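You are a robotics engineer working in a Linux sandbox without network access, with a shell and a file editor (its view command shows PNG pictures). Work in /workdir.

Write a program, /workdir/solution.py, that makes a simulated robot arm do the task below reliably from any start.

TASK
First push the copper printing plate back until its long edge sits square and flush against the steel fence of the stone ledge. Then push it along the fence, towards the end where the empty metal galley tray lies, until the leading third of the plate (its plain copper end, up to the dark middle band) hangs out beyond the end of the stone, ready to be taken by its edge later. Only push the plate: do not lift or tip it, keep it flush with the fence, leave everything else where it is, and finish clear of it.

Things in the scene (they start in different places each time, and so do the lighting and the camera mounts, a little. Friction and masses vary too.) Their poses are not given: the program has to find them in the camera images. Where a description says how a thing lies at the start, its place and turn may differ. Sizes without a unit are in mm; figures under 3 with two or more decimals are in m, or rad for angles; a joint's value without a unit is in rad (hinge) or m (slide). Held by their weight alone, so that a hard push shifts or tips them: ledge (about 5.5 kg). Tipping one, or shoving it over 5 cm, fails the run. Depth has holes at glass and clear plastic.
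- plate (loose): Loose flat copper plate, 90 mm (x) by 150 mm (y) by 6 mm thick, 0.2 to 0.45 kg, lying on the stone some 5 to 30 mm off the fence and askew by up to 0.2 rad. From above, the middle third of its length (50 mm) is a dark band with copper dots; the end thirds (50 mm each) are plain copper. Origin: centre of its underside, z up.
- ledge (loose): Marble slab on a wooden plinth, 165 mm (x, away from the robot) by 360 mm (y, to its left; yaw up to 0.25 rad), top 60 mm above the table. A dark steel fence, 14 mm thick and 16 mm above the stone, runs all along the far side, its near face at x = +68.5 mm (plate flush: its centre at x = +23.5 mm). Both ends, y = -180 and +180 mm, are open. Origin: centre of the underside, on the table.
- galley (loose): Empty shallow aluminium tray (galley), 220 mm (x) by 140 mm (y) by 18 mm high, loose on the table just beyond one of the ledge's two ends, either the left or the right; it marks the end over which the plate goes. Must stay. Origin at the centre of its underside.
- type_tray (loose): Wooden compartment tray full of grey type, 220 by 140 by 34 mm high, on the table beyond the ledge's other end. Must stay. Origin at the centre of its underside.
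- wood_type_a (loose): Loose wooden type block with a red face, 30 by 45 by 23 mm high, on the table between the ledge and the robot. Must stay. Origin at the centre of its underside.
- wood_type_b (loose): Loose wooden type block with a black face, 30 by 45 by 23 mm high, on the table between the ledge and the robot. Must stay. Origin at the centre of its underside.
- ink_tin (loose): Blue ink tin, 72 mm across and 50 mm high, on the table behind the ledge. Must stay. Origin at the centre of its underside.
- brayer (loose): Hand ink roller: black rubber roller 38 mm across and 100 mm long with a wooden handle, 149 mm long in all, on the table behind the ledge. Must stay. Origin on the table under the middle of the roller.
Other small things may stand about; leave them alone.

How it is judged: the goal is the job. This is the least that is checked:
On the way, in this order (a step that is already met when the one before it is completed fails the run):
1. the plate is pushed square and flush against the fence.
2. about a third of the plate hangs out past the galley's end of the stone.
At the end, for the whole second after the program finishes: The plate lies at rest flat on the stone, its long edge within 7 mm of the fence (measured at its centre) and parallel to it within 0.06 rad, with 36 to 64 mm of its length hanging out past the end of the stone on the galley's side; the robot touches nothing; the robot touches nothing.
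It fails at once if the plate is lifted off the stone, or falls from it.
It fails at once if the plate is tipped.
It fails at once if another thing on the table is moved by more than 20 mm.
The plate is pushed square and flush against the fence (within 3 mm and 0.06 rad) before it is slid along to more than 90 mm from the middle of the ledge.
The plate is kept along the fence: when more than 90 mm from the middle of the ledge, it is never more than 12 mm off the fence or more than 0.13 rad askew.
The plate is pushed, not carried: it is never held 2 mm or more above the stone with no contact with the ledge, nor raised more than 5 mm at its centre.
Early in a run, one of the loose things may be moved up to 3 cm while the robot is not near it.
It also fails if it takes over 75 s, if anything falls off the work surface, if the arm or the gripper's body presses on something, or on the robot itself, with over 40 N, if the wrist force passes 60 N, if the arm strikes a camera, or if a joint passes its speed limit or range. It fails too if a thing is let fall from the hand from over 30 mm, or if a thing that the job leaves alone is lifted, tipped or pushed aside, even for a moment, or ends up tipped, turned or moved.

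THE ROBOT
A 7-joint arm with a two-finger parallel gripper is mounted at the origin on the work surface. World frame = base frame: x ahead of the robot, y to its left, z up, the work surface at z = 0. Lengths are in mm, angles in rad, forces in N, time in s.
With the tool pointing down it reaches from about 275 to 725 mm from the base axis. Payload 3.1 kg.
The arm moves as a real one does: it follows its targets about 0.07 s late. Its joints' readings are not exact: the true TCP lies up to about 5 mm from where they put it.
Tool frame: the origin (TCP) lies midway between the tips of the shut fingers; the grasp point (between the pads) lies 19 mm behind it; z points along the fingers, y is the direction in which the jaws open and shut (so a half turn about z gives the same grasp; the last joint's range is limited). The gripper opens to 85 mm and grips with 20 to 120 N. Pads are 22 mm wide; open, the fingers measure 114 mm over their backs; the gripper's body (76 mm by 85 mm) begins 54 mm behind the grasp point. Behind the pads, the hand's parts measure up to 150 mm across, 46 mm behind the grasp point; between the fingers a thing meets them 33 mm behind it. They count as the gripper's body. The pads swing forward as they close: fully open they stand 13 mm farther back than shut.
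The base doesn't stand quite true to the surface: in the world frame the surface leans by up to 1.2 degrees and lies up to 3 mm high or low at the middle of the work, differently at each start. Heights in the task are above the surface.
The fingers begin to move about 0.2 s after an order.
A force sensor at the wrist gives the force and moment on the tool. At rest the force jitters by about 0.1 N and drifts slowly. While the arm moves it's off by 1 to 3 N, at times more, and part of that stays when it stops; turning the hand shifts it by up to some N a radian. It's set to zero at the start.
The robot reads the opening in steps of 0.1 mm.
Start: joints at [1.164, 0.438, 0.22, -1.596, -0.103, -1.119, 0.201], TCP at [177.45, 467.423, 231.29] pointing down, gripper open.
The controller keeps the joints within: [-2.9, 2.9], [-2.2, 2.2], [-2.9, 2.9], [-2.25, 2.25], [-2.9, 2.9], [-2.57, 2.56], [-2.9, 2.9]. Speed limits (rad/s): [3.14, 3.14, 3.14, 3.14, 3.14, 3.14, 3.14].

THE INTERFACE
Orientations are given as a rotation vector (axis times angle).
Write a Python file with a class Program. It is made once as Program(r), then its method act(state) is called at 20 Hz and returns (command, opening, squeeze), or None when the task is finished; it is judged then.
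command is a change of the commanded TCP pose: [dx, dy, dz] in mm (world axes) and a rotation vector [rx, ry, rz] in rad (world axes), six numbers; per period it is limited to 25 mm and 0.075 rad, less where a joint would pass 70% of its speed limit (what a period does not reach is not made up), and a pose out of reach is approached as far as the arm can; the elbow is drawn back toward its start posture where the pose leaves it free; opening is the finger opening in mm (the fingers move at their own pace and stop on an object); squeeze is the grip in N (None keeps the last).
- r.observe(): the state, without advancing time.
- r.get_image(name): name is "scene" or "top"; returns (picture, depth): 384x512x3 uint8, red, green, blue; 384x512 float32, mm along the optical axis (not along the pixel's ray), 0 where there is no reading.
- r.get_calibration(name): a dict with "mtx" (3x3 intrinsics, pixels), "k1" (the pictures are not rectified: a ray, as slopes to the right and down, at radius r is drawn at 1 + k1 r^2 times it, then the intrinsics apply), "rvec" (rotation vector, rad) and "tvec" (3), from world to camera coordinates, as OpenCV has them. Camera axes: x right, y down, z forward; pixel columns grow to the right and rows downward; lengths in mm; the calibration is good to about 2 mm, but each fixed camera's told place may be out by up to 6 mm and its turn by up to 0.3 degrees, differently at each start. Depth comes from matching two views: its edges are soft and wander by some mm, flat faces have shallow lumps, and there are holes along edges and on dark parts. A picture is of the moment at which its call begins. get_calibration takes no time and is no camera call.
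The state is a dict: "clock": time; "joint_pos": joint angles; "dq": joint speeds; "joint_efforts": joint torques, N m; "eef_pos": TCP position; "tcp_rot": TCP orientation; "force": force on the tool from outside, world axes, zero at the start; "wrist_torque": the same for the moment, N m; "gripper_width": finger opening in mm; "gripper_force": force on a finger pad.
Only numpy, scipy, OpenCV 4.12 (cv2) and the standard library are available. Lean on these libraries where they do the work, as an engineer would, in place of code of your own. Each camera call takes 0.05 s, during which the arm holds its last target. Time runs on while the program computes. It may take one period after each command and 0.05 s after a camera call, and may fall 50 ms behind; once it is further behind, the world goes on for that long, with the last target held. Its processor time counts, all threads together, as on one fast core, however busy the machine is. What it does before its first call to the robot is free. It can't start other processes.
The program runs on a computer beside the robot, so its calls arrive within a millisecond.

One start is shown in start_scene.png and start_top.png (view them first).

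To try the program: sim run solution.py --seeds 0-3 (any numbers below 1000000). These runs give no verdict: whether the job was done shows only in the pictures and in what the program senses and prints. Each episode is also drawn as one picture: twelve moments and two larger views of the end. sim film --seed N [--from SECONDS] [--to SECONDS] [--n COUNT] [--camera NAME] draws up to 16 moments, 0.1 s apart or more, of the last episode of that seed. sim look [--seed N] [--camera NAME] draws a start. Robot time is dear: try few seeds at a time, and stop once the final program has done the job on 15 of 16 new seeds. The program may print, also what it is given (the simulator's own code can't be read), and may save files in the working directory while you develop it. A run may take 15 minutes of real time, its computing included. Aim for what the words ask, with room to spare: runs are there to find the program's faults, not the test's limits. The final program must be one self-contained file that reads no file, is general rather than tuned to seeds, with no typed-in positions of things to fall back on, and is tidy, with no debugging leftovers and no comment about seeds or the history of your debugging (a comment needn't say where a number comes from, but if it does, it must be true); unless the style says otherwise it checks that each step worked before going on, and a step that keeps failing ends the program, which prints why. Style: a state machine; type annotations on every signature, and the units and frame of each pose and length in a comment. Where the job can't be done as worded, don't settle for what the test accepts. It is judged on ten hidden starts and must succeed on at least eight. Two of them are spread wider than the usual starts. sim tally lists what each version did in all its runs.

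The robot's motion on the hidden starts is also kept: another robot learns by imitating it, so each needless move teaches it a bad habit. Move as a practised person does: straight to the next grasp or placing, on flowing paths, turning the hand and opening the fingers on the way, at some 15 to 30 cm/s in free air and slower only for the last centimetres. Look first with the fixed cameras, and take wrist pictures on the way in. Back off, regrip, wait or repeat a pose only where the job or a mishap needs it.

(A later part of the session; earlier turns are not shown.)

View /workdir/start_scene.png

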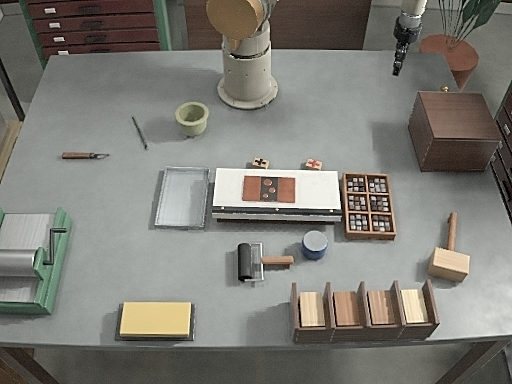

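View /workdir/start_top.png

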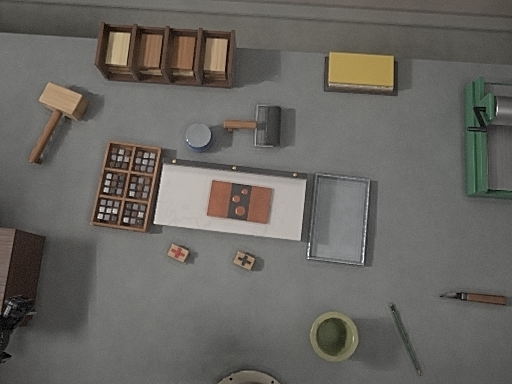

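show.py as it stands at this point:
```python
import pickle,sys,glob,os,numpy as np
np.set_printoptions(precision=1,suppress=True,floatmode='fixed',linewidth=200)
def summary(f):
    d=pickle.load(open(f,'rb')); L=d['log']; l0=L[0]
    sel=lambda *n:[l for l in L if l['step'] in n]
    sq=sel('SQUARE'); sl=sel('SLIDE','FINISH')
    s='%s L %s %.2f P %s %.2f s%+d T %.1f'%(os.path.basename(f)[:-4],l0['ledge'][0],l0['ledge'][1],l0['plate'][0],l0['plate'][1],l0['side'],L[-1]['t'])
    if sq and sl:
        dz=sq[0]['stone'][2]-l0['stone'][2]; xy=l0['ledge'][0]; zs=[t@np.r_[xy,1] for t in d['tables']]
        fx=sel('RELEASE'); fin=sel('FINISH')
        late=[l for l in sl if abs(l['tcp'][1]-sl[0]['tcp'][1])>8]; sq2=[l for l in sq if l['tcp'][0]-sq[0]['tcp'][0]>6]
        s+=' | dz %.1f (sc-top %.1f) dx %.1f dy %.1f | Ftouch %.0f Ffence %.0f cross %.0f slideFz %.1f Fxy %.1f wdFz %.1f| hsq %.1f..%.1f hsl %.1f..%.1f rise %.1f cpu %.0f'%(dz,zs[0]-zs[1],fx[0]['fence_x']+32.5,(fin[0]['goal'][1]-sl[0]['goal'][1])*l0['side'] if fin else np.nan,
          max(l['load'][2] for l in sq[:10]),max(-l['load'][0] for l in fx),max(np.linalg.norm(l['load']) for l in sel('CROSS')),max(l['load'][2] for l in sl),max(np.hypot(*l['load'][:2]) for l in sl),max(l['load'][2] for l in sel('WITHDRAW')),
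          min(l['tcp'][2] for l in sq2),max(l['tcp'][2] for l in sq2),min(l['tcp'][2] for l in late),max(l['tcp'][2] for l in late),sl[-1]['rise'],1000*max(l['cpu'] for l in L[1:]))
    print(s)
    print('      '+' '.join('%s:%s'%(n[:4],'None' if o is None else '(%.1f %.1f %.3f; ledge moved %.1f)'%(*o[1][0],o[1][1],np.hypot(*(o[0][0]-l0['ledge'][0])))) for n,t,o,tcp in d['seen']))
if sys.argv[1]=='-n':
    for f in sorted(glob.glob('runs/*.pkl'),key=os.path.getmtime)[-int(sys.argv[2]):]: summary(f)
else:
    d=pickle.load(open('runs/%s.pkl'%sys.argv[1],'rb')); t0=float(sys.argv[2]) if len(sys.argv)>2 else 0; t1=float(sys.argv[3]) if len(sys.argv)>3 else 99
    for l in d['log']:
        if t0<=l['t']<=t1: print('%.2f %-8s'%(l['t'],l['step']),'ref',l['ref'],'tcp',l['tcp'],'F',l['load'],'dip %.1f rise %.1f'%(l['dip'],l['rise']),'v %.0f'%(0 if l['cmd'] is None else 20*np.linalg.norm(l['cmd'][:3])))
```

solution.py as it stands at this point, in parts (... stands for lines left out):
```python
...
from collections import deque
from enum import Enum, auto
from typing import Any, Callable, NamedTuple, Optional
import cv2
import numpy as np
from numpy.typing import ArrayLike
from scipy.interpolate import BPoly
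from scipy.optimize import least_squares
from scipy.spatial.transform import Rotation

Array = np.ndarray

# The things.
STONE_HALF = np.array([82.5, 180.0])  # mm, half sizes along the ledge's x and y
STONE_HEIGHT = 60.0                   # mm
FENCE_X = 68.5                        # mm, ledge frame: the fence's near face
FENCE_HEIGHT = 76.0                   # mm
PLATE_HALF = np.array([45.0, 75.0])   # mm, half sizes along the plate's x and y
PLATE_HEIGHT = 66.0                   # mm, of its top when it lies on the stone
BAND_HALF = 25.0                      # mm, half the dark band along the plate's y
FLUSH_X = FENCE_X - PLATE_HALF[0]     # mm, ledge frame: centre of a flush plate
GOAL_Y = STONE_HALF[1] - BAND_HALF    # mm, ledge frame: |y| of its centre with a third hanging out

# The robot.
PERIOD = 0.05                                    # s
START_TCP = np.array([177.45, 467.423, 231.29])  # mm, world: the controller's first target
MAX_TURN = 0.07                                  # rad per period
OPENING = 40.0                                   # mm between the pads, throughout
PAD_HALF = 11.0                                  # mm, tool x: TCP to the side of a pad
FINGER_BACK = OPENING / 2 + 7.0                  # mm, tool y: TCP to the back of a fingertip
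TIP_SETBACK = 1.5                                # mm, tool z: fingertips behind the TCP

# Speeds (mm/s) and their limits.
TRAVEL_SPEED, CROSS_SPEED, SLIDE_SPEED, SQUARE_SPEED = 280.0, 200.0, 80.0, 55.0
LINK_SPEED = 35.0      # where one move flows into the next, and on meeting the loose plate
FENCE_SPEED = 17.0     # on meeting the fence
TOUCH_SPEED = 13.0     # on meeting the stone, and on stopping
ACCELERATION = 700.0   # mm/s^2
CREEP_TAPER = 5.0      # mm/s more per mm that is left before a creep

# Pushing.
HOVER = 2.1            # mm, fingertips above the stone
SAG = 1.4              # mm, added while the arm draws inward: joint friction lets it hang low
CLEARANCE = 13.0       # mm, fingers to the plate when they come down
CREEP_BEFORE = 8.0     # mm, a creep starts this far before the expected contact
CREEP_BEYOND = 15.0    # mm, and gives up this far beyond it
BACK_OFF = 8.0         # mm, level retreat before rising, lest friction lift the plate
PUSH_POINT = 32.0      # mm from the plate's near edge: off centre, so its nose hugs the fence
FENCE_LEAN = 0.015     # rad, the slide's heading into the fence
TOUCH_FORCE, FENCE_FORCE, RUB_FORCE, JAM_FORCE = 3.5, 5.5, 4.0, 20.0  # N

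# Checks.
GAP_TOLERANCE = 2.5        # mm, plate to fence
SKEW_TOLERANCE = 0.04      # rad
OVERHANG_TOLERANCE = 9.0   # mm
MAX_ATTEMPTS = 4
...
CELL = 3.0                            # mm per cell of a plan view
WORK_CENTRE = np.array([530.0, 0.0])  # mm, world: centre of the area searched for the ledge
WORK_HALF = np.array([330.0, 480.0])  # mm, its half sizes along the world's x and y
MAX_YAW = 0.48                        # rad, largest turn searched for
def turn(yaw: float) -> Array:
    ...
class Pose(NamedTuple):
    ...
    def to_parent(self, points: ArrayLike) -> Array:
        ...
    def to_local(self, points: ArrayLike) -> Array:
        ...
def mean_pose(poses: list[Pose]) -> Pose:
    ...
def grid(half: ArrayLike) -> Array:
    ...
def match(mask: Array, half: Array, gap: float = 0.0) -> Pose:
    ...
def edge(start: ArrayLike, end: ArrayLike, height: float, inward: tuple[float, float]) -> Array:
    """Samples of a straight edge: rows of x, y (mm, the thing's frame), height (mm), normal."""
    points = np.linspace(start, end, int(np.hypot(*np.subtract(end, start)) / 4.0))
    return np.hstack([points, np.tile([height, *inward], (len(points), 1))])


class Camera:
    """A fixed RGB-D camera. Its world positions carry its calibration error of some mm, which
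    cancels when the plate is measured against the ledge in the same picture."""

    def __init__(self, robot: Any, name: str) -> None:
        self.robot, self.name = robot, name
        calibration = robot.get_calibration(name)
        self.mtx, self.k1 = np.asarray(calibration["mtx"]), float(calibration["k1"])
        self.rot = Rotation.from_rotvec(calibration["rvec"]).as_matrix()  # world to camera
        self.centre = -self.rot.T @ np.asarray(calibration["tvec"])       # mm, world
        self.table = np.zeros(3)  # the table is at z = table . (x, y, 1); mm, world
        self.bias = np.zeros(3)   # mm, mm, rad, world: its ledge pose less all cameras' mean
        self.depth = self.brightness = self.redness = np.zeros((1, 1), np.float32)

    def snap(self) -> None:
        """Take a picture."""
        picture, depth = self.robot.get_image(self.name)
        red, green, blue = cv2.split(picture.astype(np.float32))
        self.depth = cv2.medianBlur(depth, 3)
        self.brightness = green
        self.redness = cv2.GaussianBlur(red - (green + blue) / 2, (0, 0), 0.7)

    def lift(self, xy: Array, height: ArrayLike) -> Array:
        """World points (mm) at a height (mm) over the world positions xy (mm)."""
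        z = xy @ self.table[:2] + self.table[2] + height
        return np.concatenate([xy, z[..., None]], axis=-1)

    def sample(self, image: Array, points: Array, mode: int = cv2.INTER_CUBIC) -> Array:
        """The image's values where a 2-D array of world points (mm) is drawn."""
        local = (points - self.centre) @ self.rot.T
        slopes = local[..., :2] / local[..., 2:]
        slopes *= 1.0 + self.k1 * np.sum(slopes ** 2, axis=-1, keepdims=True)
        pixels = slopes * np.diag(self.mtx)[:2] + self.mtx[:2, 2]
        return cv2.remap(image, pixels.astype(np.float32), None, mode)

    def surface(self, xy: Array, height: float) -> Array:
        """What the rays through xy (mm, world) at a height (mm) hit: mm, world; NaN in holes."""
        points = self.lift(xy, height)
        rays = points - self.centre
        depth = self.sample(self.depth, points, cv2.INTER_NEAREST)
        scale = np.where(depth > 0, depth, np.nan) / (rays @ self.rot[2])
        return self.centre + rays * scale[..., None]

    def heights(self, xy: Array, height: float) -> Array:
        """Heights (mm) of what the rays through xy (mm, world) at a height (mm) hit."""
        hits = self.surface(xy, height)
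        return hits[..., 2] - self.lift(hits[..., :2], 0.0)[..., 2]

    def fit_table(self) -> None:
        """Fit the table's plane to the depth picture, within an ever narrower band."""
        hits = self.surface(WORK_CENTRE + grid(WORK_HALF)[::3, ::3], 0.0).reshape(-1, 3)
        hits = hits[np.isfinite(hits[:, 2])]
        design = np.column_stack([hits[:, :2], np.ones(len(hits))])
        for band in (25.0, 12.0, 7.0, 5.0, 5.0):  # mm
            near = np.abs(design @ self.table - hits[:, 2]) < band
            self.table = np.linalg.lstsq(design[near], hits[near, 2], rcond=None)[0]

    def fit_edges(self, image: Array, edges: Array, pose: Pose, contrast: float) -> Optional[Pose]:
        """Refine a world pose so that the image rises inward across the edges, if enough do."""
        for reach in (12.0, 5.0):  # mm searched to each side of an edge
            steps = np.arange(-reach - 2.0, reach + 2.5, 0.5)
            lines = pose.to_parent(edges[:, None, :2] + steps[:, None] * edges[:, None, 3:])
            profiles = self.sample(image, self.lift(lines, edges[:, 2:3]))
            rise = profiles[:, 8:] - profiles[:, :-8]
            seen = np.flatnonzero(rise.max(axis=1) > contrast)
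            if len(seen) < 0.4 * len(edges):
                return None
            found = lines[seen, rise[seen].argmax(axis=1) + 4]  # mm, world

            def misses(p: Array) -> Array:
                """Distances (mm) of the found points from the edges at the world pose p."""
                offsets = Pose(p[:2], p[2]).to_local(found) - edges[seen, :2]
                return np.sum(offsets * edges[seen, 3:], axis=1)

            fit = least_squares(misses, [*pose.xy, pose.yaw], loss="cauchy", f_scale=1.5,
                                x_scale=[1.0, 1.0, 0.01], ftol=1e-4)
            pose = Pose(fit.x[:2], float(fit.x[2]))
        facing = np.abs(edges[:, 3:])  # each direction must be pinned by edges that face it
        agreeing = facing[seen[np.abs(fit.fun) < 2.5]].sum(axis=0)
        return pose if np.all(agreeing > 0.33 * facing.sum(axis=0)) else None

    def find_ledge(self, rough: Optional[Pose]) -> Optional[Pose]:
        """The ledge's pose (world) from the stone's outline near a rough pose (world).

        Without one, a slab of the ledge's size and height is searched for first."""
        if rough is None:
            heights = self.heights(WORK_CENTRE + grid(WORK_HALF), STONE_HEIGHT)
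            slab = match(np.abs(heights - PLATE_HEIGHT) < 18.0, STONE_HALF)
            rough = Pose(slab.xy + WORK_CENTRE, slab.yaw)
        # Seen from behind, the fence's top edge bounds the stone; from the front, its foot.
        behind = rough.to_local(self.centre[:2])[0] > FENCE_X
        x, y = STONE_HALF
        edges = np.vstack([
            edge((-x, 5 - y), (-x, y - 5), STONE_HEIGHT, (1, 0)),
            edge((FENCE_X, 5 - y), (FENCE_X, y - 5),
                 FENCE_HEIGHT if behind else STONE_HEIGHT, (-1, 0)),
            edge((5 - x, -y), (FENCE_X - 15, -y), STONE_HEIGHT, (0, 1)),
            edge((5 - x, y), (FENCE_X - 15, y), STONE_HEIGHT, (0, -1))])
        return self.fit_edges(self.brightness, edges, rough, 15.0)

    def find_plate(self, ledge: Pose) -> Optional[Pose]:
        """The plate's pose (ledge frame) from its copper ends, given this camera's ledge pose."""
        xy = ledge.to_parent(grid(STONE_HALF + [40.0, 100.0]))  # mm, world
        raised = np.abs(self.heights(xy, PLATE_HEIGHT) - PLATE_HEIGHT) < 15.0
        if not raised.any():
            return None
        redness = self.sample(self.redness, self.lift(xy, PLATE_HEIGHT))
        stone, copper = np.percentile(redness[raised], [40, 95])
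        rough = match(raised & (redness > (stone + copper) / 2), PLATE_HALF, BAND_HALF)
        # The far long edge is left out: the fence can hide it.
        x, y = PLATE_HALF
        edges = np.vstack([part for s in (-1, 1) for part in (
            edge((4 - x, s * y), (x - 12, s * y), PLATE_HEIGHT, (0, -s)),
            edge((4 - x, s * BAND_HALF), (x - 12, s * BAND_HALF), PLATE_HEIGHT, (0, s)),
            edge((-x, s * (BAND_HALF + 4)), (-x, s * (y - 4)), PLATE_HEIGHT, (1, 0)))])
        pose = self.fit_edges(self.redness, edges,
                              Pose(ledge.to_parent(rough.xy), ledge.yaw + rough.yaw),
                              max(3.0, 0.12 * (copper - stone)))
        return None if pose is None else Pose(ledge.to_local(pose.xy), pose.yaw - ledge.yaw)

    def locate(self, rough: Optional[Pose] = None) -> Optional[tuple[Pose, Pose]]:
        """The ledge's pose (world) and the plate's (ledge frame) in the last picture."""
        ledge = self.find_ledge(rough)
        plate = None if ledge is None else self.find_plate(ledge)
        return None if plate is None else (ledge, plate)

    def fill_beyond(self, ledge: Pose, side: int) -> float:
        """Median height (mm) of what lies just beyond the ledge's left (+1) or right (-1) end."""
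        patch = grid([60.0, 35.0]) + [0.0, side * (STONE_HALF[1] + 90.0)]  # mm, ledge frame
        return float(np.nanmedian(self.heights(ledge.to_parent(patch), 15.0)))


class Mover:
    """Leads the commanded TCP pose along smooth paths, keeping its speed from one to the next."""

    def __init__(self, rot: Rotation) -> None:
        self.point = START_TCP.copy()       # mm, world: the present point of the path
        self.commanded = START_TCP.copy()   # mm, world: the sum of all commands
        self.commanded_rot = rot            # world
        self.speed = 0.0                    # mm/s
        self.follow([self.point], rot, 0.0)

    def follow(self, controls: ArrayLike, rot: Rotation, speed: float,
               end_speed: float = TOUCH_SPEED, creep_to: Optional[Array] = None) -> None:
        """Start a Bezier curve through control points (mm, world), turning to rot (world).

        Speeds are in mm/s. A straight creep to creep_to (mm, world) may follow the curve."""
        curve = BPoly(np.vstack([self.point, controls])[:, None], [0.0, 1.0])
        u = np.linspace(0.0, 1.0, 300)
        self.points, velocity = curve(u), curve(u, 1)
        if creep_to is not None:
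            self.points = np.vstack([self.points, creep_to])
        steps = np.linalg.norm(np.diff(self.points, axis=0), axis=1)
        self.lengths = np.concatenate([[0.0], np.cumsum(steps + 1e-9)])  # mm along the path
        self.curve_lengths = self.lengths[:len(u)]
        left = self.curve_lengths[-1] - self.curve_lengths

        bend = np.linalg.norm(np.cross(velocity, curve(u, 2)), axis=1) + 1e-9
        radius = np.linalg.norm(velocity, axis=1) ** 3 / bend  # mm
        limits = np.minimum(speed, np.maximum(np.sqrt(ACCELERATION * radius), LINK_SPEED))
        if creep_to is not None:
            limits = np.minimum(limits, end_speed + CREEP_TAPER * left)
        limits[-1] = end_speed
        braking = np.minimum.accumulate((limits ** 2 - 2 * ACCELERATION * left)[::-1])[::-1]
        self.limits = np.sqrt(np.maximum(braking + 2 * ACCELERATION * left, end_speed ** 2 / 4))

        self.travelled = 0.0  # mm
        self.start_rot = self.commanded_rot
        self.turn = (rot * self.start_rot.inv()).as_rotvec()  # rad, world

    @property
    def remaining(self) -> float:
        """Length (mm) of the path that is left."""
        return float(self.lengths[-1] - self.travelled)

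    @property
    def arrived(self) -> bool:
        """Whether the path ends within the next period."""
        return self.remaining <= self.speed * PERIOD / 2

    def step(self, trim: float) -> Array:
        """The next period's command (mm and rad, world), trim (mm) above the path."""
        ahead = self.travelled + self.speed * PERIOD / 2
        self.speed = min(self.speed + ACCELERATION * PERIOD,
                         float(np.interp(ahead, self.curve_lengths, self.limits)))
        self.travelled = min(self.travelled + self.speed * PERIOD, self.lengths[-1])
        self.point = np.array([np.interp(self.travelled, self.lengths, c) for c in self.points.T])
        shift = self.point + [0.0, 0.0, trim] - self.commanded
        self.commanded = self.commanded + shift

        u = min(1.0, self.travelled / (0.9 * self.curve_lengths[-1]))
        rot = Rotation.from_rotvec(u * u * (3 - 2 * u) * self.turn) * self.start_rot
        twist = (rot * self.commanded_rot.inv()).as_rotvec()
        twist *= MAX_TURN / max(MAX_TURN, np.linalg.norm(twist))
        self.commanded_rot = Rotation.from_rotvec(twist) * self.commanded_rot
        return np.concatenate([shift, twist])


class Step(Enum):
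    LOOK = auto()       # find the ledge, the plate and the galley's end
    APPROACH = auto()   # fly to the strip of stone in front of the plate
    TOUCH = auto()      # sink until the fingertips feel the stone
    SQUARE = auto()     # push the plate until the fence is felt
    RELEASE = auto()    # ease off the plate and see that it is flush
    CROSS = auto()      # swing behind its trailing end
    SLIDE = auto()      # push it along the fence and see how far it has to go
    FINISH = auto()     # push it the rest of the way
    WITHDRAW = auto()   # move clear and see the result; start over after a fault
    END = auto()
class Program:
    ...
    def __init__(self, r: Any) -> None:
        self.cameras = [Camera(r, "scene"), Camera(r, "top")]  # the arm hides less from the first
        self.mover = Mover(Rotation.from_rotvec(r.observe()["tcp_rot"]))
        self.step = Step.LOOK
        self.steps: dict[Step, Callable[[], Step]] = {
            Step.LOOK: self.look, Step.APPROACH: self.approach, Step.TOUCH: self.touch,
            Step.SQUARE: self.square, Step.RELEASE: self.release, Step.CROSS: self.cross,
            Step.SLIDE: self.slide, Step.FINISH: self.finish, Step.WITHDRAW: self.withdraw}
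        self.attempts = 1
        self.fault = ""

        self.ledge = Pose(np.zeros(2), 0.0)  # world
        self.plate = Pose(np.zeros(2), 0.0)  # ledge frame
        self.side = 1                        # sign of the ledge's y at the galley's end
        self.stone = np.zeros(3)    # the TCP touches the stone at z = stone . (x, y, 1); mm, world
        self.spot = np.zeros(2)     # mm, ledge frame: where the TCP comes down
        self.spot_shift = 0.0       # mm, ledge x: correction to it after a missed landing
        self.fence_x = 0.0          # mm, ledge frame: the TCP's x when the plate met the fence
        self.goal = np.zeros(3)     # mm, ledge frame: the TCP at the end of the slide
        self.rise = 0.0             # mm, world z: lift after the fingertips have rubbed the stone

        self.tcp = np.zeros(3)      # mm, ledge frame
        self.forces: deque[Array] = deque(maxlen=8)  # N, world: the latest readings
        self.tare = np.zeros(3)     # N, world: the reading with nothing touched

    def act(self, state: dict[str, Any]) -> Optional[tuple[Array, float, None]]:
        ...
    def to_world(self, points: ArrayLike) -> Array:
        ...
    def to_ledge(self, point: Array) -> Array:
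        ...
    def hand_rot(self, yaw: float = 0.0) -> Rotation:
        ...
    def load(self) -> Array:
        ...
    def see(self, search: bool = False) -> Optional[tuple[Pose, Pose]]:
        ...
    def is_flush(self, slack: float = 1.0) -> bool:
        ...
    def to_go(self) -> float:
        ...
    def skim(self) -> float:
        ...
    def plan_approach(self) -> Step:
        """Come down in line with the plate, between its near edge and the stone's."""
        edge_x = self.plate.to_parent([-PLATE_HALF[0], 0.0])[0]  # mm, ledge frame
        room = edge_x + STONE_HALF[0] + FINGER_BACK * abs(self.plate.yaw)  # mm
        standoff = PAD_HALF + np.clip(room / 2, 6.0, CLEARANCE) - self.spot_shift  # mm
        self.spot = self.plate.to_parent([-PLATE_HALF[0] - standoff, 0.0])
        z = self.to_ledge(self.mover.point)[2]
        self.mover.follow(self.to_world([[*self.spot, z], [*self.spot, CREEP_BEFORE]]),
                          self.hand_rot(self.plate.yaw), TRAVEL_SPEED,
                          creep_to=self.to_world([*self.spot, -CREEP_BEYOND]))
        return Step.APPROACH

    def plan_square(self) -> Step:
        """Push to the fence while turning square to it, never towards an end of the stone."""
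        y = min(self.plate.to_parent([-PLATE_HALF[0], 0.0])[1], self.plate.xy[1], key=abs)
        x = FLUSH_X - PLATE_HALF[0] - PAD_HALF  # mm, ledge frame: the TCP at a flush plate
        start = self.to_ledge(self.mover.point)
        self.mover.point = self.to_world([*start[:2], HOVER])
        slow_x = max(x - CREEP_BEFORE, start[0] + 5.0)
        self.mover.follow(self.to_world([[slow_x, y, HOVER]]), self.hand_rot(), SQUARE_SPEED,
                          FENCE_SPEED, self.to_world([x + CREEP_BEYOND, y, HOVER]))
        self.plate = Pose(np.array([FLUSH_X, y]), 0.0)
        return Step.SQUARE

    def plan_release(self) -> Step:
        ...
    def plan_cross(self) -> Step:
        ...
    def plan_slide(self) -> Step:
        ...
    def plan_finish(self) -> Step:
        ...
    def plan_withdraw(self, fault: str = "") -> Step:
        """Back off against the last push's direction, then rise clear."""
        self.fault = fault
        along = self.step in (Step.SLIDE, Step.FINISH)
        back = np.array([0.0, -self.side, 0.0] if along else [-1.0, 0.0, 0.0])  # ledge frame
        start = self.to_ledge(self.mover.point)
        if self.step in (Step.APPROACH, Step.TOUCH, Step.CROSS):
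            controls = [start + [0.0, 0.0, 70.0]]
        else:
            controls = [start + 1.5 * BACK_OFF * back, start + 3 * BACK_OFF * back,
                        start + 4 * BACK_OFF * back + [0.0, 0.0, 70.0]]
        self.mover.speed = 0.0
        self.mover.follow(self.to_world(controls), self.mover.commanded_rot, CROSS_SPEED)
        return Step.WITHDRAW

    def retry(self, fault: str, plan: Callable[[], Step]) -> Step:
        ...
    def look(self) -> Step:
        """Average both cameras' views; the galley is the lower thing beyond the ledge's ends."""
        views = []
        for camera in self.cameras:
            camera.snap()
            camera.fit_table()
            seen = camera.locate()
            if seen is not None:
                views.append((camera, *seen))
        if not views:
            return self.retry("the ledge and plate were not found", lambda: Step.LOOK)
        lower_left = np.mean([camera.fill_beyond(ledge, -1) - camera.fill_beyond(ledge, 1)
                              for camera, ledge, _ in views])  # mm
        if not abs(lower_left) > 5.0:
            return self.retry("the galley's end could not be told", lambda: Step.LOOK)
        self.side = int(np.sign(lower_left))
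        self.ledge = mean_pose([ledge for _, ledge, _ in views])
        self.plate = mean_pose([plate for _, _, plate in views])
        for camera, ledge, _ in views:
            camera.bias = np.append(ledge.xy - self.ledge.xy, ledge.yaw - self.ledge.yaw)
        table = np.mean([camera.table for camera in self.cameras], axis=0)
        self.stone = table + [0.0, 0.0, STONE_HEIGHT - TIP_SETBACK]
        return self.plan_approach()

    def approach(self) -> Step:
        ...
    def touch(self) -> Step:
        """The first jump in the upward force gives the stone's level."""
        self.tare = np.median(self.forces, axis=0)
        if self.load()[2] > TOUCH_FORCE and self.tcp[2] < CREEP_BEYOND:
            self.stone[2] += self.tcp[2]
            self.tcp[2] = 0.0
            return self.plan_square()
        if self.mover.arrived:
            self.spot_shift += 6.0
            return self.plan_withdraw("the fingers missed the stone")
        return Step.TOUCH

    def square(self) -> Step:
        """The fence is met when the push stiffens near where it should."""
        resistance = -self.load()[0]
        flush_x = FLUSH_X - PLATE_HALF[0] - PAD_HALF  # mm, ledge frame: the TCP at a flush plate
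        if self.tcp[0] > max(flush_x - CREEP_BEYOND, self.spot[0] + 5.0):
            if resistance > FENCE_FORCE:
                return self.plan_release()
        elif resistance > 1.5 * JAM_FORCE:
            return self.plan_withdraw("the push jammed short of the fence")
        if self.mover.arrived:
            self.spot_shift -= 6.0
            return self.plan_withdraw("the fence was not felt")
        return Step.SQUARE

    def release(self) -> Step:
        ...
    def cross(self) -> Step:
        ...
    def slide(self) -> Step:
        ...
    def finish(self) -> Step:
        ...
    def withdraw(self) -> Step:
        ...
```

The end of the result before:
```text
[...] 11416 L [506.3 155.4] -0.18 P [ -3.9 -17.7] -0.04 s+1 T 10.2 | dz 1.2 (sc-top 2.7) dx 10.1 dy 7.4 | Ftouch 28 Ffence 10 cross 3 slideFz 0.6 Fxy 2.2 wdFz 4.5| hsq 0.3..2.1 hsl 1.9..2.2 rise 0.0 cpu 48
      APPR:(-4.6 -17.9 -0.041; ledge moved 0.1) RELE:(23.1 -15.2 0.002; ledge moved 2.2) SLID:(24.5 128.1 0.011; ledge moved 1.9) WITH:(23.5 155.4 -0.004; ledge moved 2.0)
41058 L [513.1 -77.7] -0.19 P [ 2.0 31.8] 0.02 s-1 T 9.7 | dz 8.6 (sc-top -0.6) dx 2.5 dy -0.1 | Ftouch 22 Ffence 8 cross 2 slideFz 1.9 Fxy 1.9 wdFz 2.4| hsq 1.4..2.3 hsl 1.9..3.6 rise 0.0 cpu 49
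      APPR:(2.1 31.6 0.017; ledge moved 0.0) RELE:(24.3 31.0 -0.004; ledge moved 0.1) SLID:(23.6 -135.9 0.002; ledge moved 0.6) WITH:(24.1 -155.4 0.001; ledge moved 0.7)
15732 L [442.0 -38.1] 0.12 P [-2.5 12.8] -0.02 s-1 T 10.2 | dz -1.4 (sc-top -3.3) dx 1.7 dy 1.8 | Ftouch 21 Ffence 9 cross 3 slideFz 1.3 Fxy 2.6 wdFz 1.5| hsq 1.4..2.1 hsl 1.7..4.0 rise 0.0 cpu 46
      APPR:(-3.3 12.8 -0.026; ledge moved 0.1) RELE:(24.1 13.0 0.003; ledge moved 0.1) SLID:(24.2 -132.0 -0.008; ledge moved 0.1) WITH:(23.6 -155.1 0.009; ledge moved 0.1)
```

```bash
cd /workdir; cat > tt.py <<'E'
import pickle,sys,numpy as np
np.set_printoptions(precision=1,suppress=True,floatmode='fixed',linewidth=200)
for id in sys.argv[1:]:
    L=pickle.load(open('runs/%s.pkl'%id,'rb'))['log']; i=[l['step'] for l in L].index('SQUARE'); print(id)
    for l in L[i-3:i+11]: print('%.2f %-8s'%(l['t'],l['step']),'ref',l['ref'],'tcp',l['tcp'].round(2).tolist(),'F',l['load'],'tau',l['st']['joint_efforts'][[1,3]])
E
python3 tt.py 11416 53831 40403 29543
```

```text
11416
2.95 TOUCH    ref [-72.8 -14.7   1.4] tcp [-72.75, -14.68, 2.97] F [ 0.1 -0.0  0.2] tau [-45.4   4.1]
3.00 TOUCH    ref [-72.8 -14.7   0.8] tcp [-72.77, -14.69, 2.29] F [-0.1  0.3  0.0] tau [-45.4   4.1]
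3.05 TOUCH    ref [-72.8 -14.7   0.1] tcp [-72.77, -14.7, 1.63] F [-0.0  0.0  0.0] tau [-45.4   4.1]
3.10 SQUARE   ref [-70.4 -14.8   2.1] tcp [-72.69, -14.66, 0.0] F [-3.3 -0.2 12.5] tau [-44.3   3.5]
3.15 SQUARE   ref [-67.7 -14.9   2.1] tcp [-72.67, -14.65, -0.07] F [-4.7  0.0 17.9] tau [-68.6  12.0]
3.20 SQUARE   ref [-64.9 -15.0   2.1] tcp [-72.53, -14.75, -0.16] F [-9.7  3.5 26.7] tau [-73.5  27.0]
3.25 SQUARE   ref [-62.2 -15.0   2.1] tcp [-72.36, -14.87, -0.13] F [-15.1   6.4  28.3] tau [-55.5  26.5]
3.30 SQUARE   ref [-59.4 -15.1   2.1] tcp [-72.09, -14.93, -0.08] F [-23.4   7.2  27.1] tau [-42.8  25.8]
3.35 SQUARE   ref [-56.7 -15.2   2.1] tcp [-71.23, -15.12, 0.01] F [-26.3   5.1  23.5] tau [-34.4  28.9]
3.40 SQUARE   ref [-53.9 -15.3   2.1] tcp [-66.39, -15.48, 0.32] F [-5.4 -0.7  1.0] tau [-38.7  30.1]
3.45 SQUARE   ref [-51.2 -15.4   2.1] tcp [-59.18, -15.96, 0.93] F [ 2.9 -0.0  0.7] tau [-45.7  21.4]
3.50 SQUARE   ref [-48.5 -15.5   2.1] tcp [-55.66, -16.37, 1.07] F [ 0.0 -0.7  0.6] tau [-45.7  24.2]
3.55 SQUARE   ref [-46.0 -15.6   2.1] tcp [-52.96, -16.16, 1.11] F [-0.7 -0.2  0.8] tau [-46.6  23.4]
3.60 SQUARE   ref [-44.1 -15.6   2.1] tcp [-50.36, -16.32, 1.17] F [-1.7 -1.4  0.1] tau [-47.1  23.6]
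53831
2.95 TOUCH    ref [-71.6  68.7   2.1] tcp [-71.53, 68.71, 3.66] F [0.2 0.1 0.1] tau [-45.7   4.6]
3.00 TOUCH    ref [-71.6  68.7   1.5] tcp [-71.55, 68.69, 2.97] F [ 0.3 -0.5 -0.0] tau [-45.6   4.6]
3.05 TOUCH    ref [-71.6  68.7   0.8] tcp [-71.56, 68.69, 2.29] F [-0.1 -0.1 -0.2] tau [-45.6   4.5]
3.10 SQUARE   ref [-69.2  68.4   2.1] tcp [-71.55, 68.69, 0.0] F [-0.8  0.4  6.4] tau [-45.6   4.5]
3.15 SQUARE   ref [-66.5  68.0   2.1] tcp [-71.5, 68.7, -0.05] F [-3.5  0.2 12.0] tau [-67.5  11.7]
3.20 SQUARE   ref [-63.8  67.6   2.1] tcp [-71.33, 68.65, -0.17] F [-9.5  3.0 27.1] tau [-72.2  26.3]
3.25 SQUARE   ref [-61.1  67.2   2.1] tcp [-71.19, 68.51, -0.15] F [-15.2   7.7  27.9] tau [-56.9  26.5]
3.30 SQUARE   ref [-58.3  66.9   2.1] tcp [-70.3, 68.45, -0.11] F [-19.0   7.0  26.6] tau [-46.8  25.0]
3.35 SQUARE   ref [-55.6  66.5   2.1] tcp [-66.36, 68.03, 0.12] F [-4.3  1.3  3.6] tau [-39.3  25.3]
3.40 SQUARE   ref [-52.9  66.1   2.1] tcp [-60.64, 66.63, 0.66] F [ 0.8 -0.3 -0.2] tau [-45.0  22.9]
3.45 SQUARE   ref [-50.2  65.8   2.1] tcp [-57.29, 65.6, 1.08] F [-0.7 -1.0  0.4] tau [-44.2  24.8]
3.50 SQUARE   ref [-47.4  65.4   2.1] tcp [-54.83, 65.27, 1.08] F [-0.7 -0.4 -0.6] tau [-45.2  24.5]
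3.55 SQUARE   ref [-45.2  65.1   2.1] tcp [-52.09, 64.92, 1.16] F [ 0.1 -0.9 -0.3] tau [-46.1  25.1]
3.60 SQUARE   ref [-43.5  64.8   2.1] tcp [-48.89, 64.92, 1.35] F [-0.9  0.5 -0.4] tau [-47.4  23.4]
40403
3.45 TOUCH    ref [-73.7   4.3   1.3] tcp [-73.63, 4.32, 2.77] F [-0.2  0.1  0.0] tau [-38.0   2.7]
3.50 TOUCH    ref [-73.7   4.3   0.6] tcp [-73.65, 4.32, 2.1] F [-0.2 -0.3 -0.1] tau [-38.0   2.6]
3.55 TOUCH    ref [-73.7   4.3  -0.0] tcp [-73.66, 4.32, 1.43] F [0.0 0.4 3.3] tau [-38.0   2.6]
3.60 SQUARE   ref [-71.3   4.2   2.1] tcp [-73.62, 4.3, 0.0] F [-2.6  2.7 19.1] tau [-33.4   1.4]
3.65 SQUARE   ref [-68.6   4.0   2.1] tcp [-73.58, 4.3, -0.1] F [-5.2  4.1 30.9] tau [-61.4  12.9]
3.70 SQUARE   ref [-65.8   3.8   2.1] tcp [-73.55, 4.22, -0.07] F [-4.3  6.0 28.4] tau [-67.4  27.1]
3.75 SQUARE   ref [-63.1   3.6   2.1] tcp [-73.39, 4.17, -0.01] F [-7.4  6.6 23.9] tau [-48.3  25.0]
3.80 SQUARE   ref [-60.4   3.4   2.1] tcp [-73.13, 4.14, 0.06] F [-13.8   6.6  17.6] tau [-36.4  25.8]
3.85 SQUARE   ref [-57.6   3.2   2.1] tcp [-69.55, 3.64, 0.32] F [-0.7 -1.3 -1.5] tau [-33.9  28.6]
3.90 SQUARE   ref [-54.9   3.0   2.1] tcp [-62.89, 3.18, 1.04] F [ 3.1 -1.0  0.2] tau [-36.9  20.7]
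3.95 SQUARE   ref [-52.1   2.8   2.1] tcp [-60.25, 2.98, 1.07] F [-1.0 -0.4 -0.1] tau [-37.5  22.9]
4.00 SQUARE   ref [-49.4   2.6   2.1] tcp [-57.03, 2.84, 1.24] F [-0.7 -0.1 -0.4] tau [-39.5  22.1]
4.05 SQUARE   ref [-46.7   2.5   2.1] tcp [-54.13, 2.69, 1.34] F [-1.0  0.5  0.0] tau [-38.6  23.0]
4.10 SQUARE   ref [-44.6   2.3   2.1] tcp [-50.93, 2.53, 1.47] F [-0.5 -0.1 -1.1] tau [-38.9  23.0]
29543
3.50 TOUCH    ref [-83.6  15.2   0.8] tcp [-83.51, 15.22, 2.31] F [-0.2 -0.0 -0.1] tau [-43.9   4.9]
3.55 TOUCH    ref [-83.6  15.2   0.2] tcp [-83.52, 15.22, 1.64] F [-0.3 -0.1 -0.1] tau [-43.9   4.9]
3.60 TOUCH    ref [-83.6  15.2  -0.5] tcp [-83.53, 15.21, 0.98] F [0.1 0.3 0.3] tau [-43.9   4.8]
3.65 SQUARE   ref [-81.2  15.3   2.1] tcp [-83.43, 15.13, 0.0] F [-1.6  0.8  7.1] tau [-42.7   4.3]
3.70 SQUARE   ref [-78.4  15.5   2.1] tcp [-83.4, 15.07, -0.23] F [-2.6  1.3 11.8] tau [-61.4  15.5]
3.75 SQUARE   ref [-75.7  15.6   2.1] tcp [-83.3, 14.99, -0.29] F [-3.5  2.6 13.2] tau [-55.7  31.9]
3.80 SQUARE   ref [-72.9  15.8   2.1] tcp [-82.97, 15.01, 0.05] F [-6.8  2.3  7.7] tau [-31.6  31.2]
3.85 SQUARE   ref [-70.2  15.9   2.1] tcp [-80.28, 15.01, 0.56] F [-3.5 -0.8  1.1] tau [-34.0  29.4]
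3.90 SQUARE   ref [-67.5  16.0   2.1] tcp [-75.25, 15.34, 1.04] F [-0.2 -0.4 -0.9] tau [-39.4  25.6]
3.95 SQUARE   ref [-64.7  16.2   2.1] tcp [-71.94, 15.57, 1.19] F [-1.0 -0.3 -0.7] tau [-42.9  24.2]
4.00 SQUARE   ref [-62.0  16.3   2.1] tcp [-68.87, 15.78, 1.3] F [-0.4 -1.0 -0.8] tau [-45.2  23.6]
4.05 SQUARE   ref [-59.2  16.5   2.1] tcp [-65.95, 15.94, 1.36] F [-0.6 -0.2 -1.3] tau [-45.6  24.3]
4.10 SQUARE   ref [-56.5  16.6   2.1] tcp [-63.38, 16.08, 1.34] F [-0.2 -0.2 -1.2] tau [-46.0  25.1]
4.15 SQUARE   ref [-53.7  16.7   2.1] tcp [-60.51, 16.28, 1.43] F [-1.0 -0.8 -0.6] tau [-46.5  25.4]
```

```bash
cd /workdir; python3 - <<'E'
s=open('solution.py').read()
def rep(a,b):
    global s
    assert s.count(a)==1,(s.count(a),a); s=s.replace(a,b)
rep("TIP_SETBACK = 1.5                                # mm, tool z: fingertips behind the TCP\n","")
rep("STONE_HEIGHT - TIP_SETBACK","STONE_HEIGHT")
rep("""PAD_HALF = 11.0                                  # mm, tool x: TCP to the side of a pad
""","""PAD_HALF = 11.0                                  # mm, tool x: TCP to the side of a pad
PAD_REACH = 8.5                                  # mm, tool x: the same as contacts show it
""")
rep("standoff = PAD_HALF + ","standoff = PAD_REACH + ")
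rep("""CLEARANCE = 13.0 ""","""UNLOAD = np.array([1.0, 0.0, 4.0])  # mm, ledge axes: target step that frees them after the touch
CLEARANCE = 13.0 """)
rep("""        x = FLUSH_X - PLATE_HALF[0] - PAD_HALF  # mm, ledge frame: the TCP at a flush plate
""","")
rep("slow_x = max(x - CREEP_BEFORE,","slow_x = max(FLUSH_TCP_X - CREEP_BEFORE,")
rep("self.to_world([x + CREEP_BEYOND, y, HOVER])","self.to_world([FLUSH_TCP_X + CREEP_BEYOND, y, HOVER])")
rep("""        flush_x = FLUSH_X - PLATE_HALF[0] - PAD_HALF  # mm, ledge frame: the TCP at a flush plate
""","")
rep("max(flush_x - CREEP_BEYOND","max(FLUSH_TCP_X - CREEP_BEYOND")
rep("""
# Speeds (mm/s)""","""FLUSH_TCP_X = FLUSH_X - PLATE_HALF[0] - PAD_REACH  # mm, ledge frame: the TCP at a flush plate

# Speeds (mm/s)""")
rep("3.5, 5.5, 4.0, 20.0","3.0, 5.5, 4.0, 20.0")
rep("TOUCH_SPEED = 13.0","TOUCH_SPEED = 12.0")
rep("""    SQUARE = auto() ""","""    EASE = auto()       # take the load off them, lest they drag the ledge
    SQUARE = auto() """)
rep("""            Step.SQUARE: self.square, Step.RELEASE: self.release, Step.CROSS: self.cross,
            Step.SLIDE: self.slide, Step.FINISH: self.finish, Step.WITHDRAW: self.withdraw}""","""            Step.EASE: self.ease, Step.SQUARE: self.square, Step.RELEASE: self.release,
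            Step.CROSS: self.cross, Step.SLIDE: self.slide, Step.FINISH: self.finish,
            Step.WITHDRAW: self.withdraw}""")
rep("""            self.tcp[2] = 0.0
            return self.plan_square()""","""            self.tcp[2] = 0.0
            return self.plan_ease()""")
rep("""    def plan_square(self)""",'''    def plan_ease(self) -> Step:
        """Step the target up, enough to overcome the joints' friction, and creep on upward."""
        self.mover.point = self.to_world(self.tcp + UNLOAD)
        self.mover.follow(self.to_world([self.tcp + 3 * UNLOAD]), self.mover.commanded_rot,
                          TOUCH_SPEED)
        return Step.EASE

    def plan_square(self)''')
rep("""    def square(self)""",'''    def ease(self) -> Step:
        """Push only once the fingertips have left the stone."""
        if self.load()[2] < TOUCH_FORCE:
            return self.plan_square()
        if self.mover.arrived:
            return self.plan_withdraw("the fingers did not come free")
        return Step.EASE

    def square(self)''')
rep("(Step.APPROACH, Step.TOUCH, Step.CROSS)","(Step.APPROACH, Step.TOUCH, Step.EASE, Step.CROSS)")
open('solution.py','w').write(s)
E
sed -i "s/index('SQUARE')/index('EASE')/; s/i-3:i+11/i-1:i+15/" tt.py; sed -i "s/max(l\['load'\]\[2\] for l in sq\[:10\])/max(l['load'][2] for l in sq[:10]+sel('EASE'))/; s/+32.5/+30/" show.py
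python3 mkdev.py; sim run dev.py --seeds 5,8,11 | grep -v -e drawn -e printed: | cut -c1-200; python3 show.py -n 3; python3 tt.py 11416 53831 40403
```

```text
seed 5: ran (11.6 s)
  peaks (forces smoothed over 0.04 s; joint_speed as a share of its limit): {'wrist_N': 15.5, 'joint_speed': 0.2}
    Done: the plate is 0.7 mm off the fence, 0.002 rad askew and hangs out by 50.2 mm.
    id 53831
seed 8: ran (11.2 s)
  peaks (forces smoothed over 0.04 s; joint_speed as a share of its limit): {'wrist_N': 15.98, 'joint_speed': 0.24}
    Done: the plate is 0.8 mm off the fence, 0.002 rad askew and hangs out by 50.7 mm.
    id 40403
seed 11: ran (11.6 s)
  peaks (forces smoothed over 0.04 s; joint_speed as a share of its limit): {'wrist_N': 19.84, 'joint_speed': 0.2}
    Done: the plate is 0.1 mm off the fence, 0.004 rad askew and hangs out by 51.0 mm.
    id 11416
3 run
53831 L [500.4  52.9] -0.23 P [-2.8 64.4] -0.06 s-1 T 10.2 | dz 0.1 (sc-top 2.5) dx 1.3 dy -4.8 | Ftouch 15 Ffence 10 cross 3 slideFz 0.6 Fxy 1.9 wdFz 2.1| hsq 1.9..2.6 hsl 3.4..3.7 rise 0.0 cpu 53
      APPR:(-3.3 64.1 -0.061; ledge moved 0.0) RELE:(23.5 65.1 0.004; ledge moved 0.1) SLID:(23.6 -138.4 -0.009; ledge moved 0.4) WITH:(22.8 -155.2 0.002; ledge moved 0.6)
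40403 L [476.3 -47.3] -0.07 P [-5.0 -2.3] -0.10 s+1 T 9.8 | dz -0.1 (sc-top -3.4) dx -2.9 dy 3.7 | Ftouch 17 Ffence 8 cross 3 slideFz 1.3 Fxy 3.1 wdFz 1.4| hsq 1.6..2.2 hsl 2.5..3.5 rise 0.0 cpu 58
      APPR:(-5.1 -1.5 -0.096; ledge moved 0.7) RELE:(23.4 2.1 -0.001; ledge moved 0.8) SLID:(24.2 132.4 0.002; ledge moved 0.7) WITH:(22.7 155.7 0.002; ledge moved 0.7)
11416 L [506.3 155.4] -0.18 P [ -3.9 -17.7] -0.04 s+1 T 10.2 | dz -0.2 (sc-top 2.7) dx 5.2 dy 7.9 | Ftouch 22 Ffence 11 cross 3 slideFz 0.6 Fxy 2.1 wdFz 1.7| hsq 1.9..2.6 hsl 1.9..2.2 rise 0.0 cpu 52
      APPR:(-4.6 -17.9 -0.042; ledge moved 0.1) RELE:(23.7 -16.1 -0.000; ledge moved 0.2) SLID:(24.5 126.7 0.006; ledge moved 0.3) WITH:(23.4 156.0 0.004; ledge moved 0.2)
11416
3.25 TOUCH    ref [-70.3 -14.8  -1.4] tcp [-70.3, -14.81, -0.09] F [-0.2 -0.1  0.4] tau [-45.5   4.2]
3.30 EASE     ref [-69.1 -14.8   4.6] tcp [-70.23, -14.79, 0.0] F [-3.6  0.0 12.4] tau [-42.1   3.2]
3.35 EASE     ref [-68.9 -14.8   5.2] tcp [-70.19, -14.76, -0.1] F [-5.8 -0.1 21.9] tau [-102.1    9.4]
3.40 EASE     ref [-68.8 -14.8   5.7] tcp [-70.25, -14.89, 0.15] F [-1.4  2.1  3.1] tau [-100.9   14.9]
3.45 SQUARE   ref [-66.4 -14.9   2.1] tcp [-70.59, -15.96, 1.05] F [-0.2 -0.5  0.1] tau [-97.0  13.9]
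3.50 SQUARE   ref [-63.7 -14.9   2.1] tcp [-69.9, -15.98, 2.0] F [ 0.1 -0.0  1.2] tau [-64.0  21.6]
3.55 SQUARE   ref [-61.0 -15.0   2.1] tcp [-69.36, -15.94, 1.51] F [-1.6 -0.0  0.4] tau [-36.8  29.9]
3.60 SQUARE   ref [-58.2 -15.1   2.1] tcp [-66.64, -15.86, 1.2] F [-0.6 -0.6 -0.6] tau [-46.6  30.2]
3.65 SQUARE   ref [-55.5 -15.2   2.1] tcp [-62.58, -15.47, 1.86] F [-0.3  0.7  0.4] tau [-45.5  24.3]
3.70 SQUARE   ref [-52.7 -15.3   2.1] tcp [-58.81, -15.13, 2.36] F [-0.7  0.7  0.2] tau [-43.9  21.5]
3.75 SQUARE   ref [-50.0 -15.4   2.1] tcp [-55.49, -15.08, 2.59] F [-0.1  0.5 -0.6] tau [-44.6  21.7]
3.80 SQUARE   ref [-47.2 -15.5   2.1] tcp [-52.84, -15.29, 2.55] F [-1.6 -0.2 -0.6] tau [-45.0  22.9]
3.85 SQUARE   ref [-44.5 -15.5   2.1] tcp [-50.43, -15.61, 2.34] F [-0.1  0.2  0.3] tau [-46.0  24.5]
3.90 SQUARE   ref [-42.3 -15.6   2.1] tcp [-47.79, -15.79, 2.21] F [-0.4  0.1 -0.9] tau [-46.2  24.8]
3.95 SQUARE   ref [-40.7 -15.7   2.1] tcp [-45.03, -15.8, 2.13] F [-0.6  0.6  0.6] tau [-48.2  23.0]
4.00 SQUARE   ref [-39.4 -15.7   2.1] tcp [-42.46, -15.83, 2.09] F [0.3 0.1 0.5] tau [-50.3  21.2]
53831
3.25 TOUCH    ref [-69.1  68.5  -0.8] tcp [-69.08, 68.52, 0.52] F [-0.2  0.1  0.2] tau [-45.7   4.6]
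3.30 EASE     ref [-67.9  68.6   4.6] tcp [-69.03, 68.56, 0.0] F [-3.1 -0.2 12.5] tau [-45.0   4.2]
3.35 EASE     ref [-67.7  68.6   5.2] tcp [-69.01, 68.56, -0.03] F [-3.8 -0.0 15.3] tau [-99.9  10.0]
3.40 EASE     ref [-67.6  68.6   5.7] tcp [-69.04, 68.46, 0.14] F [-1.5  1.9  3.0] tau [-102.2   15.5]
3.45 SQUARE   ref [-65.3  68.2   2.1] tcp [-69.37, 67.38, 0.97] F [-0.9 -1.0 -0.3] tau [-99.1  14.7]
3.50 SQUARE   ref [-62.5  67.9   2.1] tcp [-68.75, 67.35, 1.91] F [-0.2 -0.4  0.4] tau [-67.0  21.0]
3.55 SQUARE   ref [-59.8  67.5   2.1] tcp [-68.14, 67.38, 1.49] F [-0.6 -0.0 -0.3] tau [-38.2  29.2]
3.60 SQUARE   ref [-57.1  67.1   2.1] tcp [-65.56, 67.12, 1.19] F [-1.6  0.2 -1.2] tau [-47.0  30.2]
3.65 SQUARE   ref [-54.4  66.7   2.1] tcp [-61.3, 67.25, 1.96] F [-0.2  1.0 -1.0] tau [-45.5  24.7]
3.70 SQUARE   ref [-51.6  66.3   2.1] tcp [-57.62, 67.17, 2.49] F [ 0.3  0.9 -0.3] tau [-43.6  21.8]
3.75 SQUARE   ref [-48.9  66.0   2.1] tcp [-54.56, 66.77, 2.65] F [ 0.5 -0.2 -0.5] tau [-44.6  22.4]
3.80 SQUARE   ref [-46.2  65.6   2.1] tcp [-51.75, 66.34, 2.61] F [ 0.1 -0.2 -0.3] tau [-45.2  23.8]
3.85 SQUARE   ref [-43.6  65.2   2.1] tcp [-49.2, 65.83, 2.45] F [-0.3 -0.6 -0.6] tau [-45.5  24.7]
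3.90 SQUARE   ref [-41.7  64.9   2.1] tcp [-46.62, 65.36, 2.3] F [-0.5  0.6 -0.9] tau [-46.2  24.7]
3.95 SQUARE   ref [-40.2  64.7   2.1] tcp [-44.0, 64.98, 2.21] F [-0.8  0.1  0.4] tau [-48.3  23.1]
4.00 SQUARE   ref [-39.0  64.6   2.1] tcp [-41.67, 64.65, 2.14] F [0.4 0.5 0.0] tau [-50.0  21.8]
40403
3.70 TOUCH    ref [-71.2   4.1  -1.0] tcp [-71.2, 4.07, 0.31] F [ 0.1 -0.1  0.1] tau [-38.1   2.7]
3.75 EASE     ref [-70.0   4.1   4.6] tcp [-71.16, 4.06, 0.0] F [-1.8  1.7 14.5] tau [-37.6   2.3]
3.80 EASE     ref [-69.9   4.1   5.2] tcp [-71.15, 4.05, -0.02] F [-2.6  2.7 17.0] tau [-95.0   9.7]
3.85 SQUARE   ref [-67.5   3.9   2.1] tcp [-71.3, 3.98, 0.24] F [ 2.9  0.6 -1.1] tau [-96.2  16.8]
3.90 SQUARE   ref [-64.8   3.7   2.1] tcp [-72.62, 3.46, 1.25] F [-1.1 -0.3  0.4] tau [-56.7  24.9]
3.95 SQUARE   ref [-62.0   3.6   2.1] tcp [-71.11, 3.43, 1.19] F [ 0.2  0.3 -0.2] tau [-27.4  30.4]
4.00 SQUARE   ref [-59.3   3.4   2.1] tcp [-68.09, 3.51, 0.98] F [-1.2  0.2 -0.8] tau [-40.3  27.1]
4.05 SQUARE   ref [-56.5   3.2   2.1] tcp [-63.7, 3.57, 1.65] F [0.1 0.9 0.6] tau [-39.1  21.4]
4.10 SQUARE   ref [-53.8   3.0   2.1] tcp [-60.25, 3.5, 1.9] F [ 0.1  0.1 -1.5] tau [-38.6  19.8]
4.15 SQUARE   ref [-51.1   2.9   2.1] tcp [-56.92, 3.27, 2.13] F [-0.4 -0.6 -0.6] tau [-39.3  21.0]
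4.20 SQUARE   ref [-48.3   2.7   2.1] tcp [-54.21, 3.04, 2.16] F [-1.4 -0.5 -0.5] tau [-38.4  22.1]
4.25 SQUARE   ref [-45.6   2.5   2.1] tcp [-51.72, 2.75, 2.11] F [-0.6 -0.6 -0.1] tau [-38.8  23.2]
4.30 SQUARE   ref [-43.2   2.4   2.1] tcp [-49.1, 2.49, 2.1] F [-0.9 -0.5  0.3] tau [-38.2  23.7]
4.35 SQUARE   ref [-41.3   2.2   2.1] tcp [-46.32, 2.32, 2.09] F [-1.3  0.1  0.5] tau [-39.1  22.8]
4.40 SQUARE   ref [-39.9   2.2   2.1] tcp [-43.62, 2.18, 2.08] F [-0.8 -0.1  0.8] tau [-41.4  20.9]
4.45 SQUARE   ref [-38.7   2.1   2.1] tcp [-41.37, 2.1, 2.06] F [-0.1 -0.5  0.7] tau [-43.2  19.8]
```

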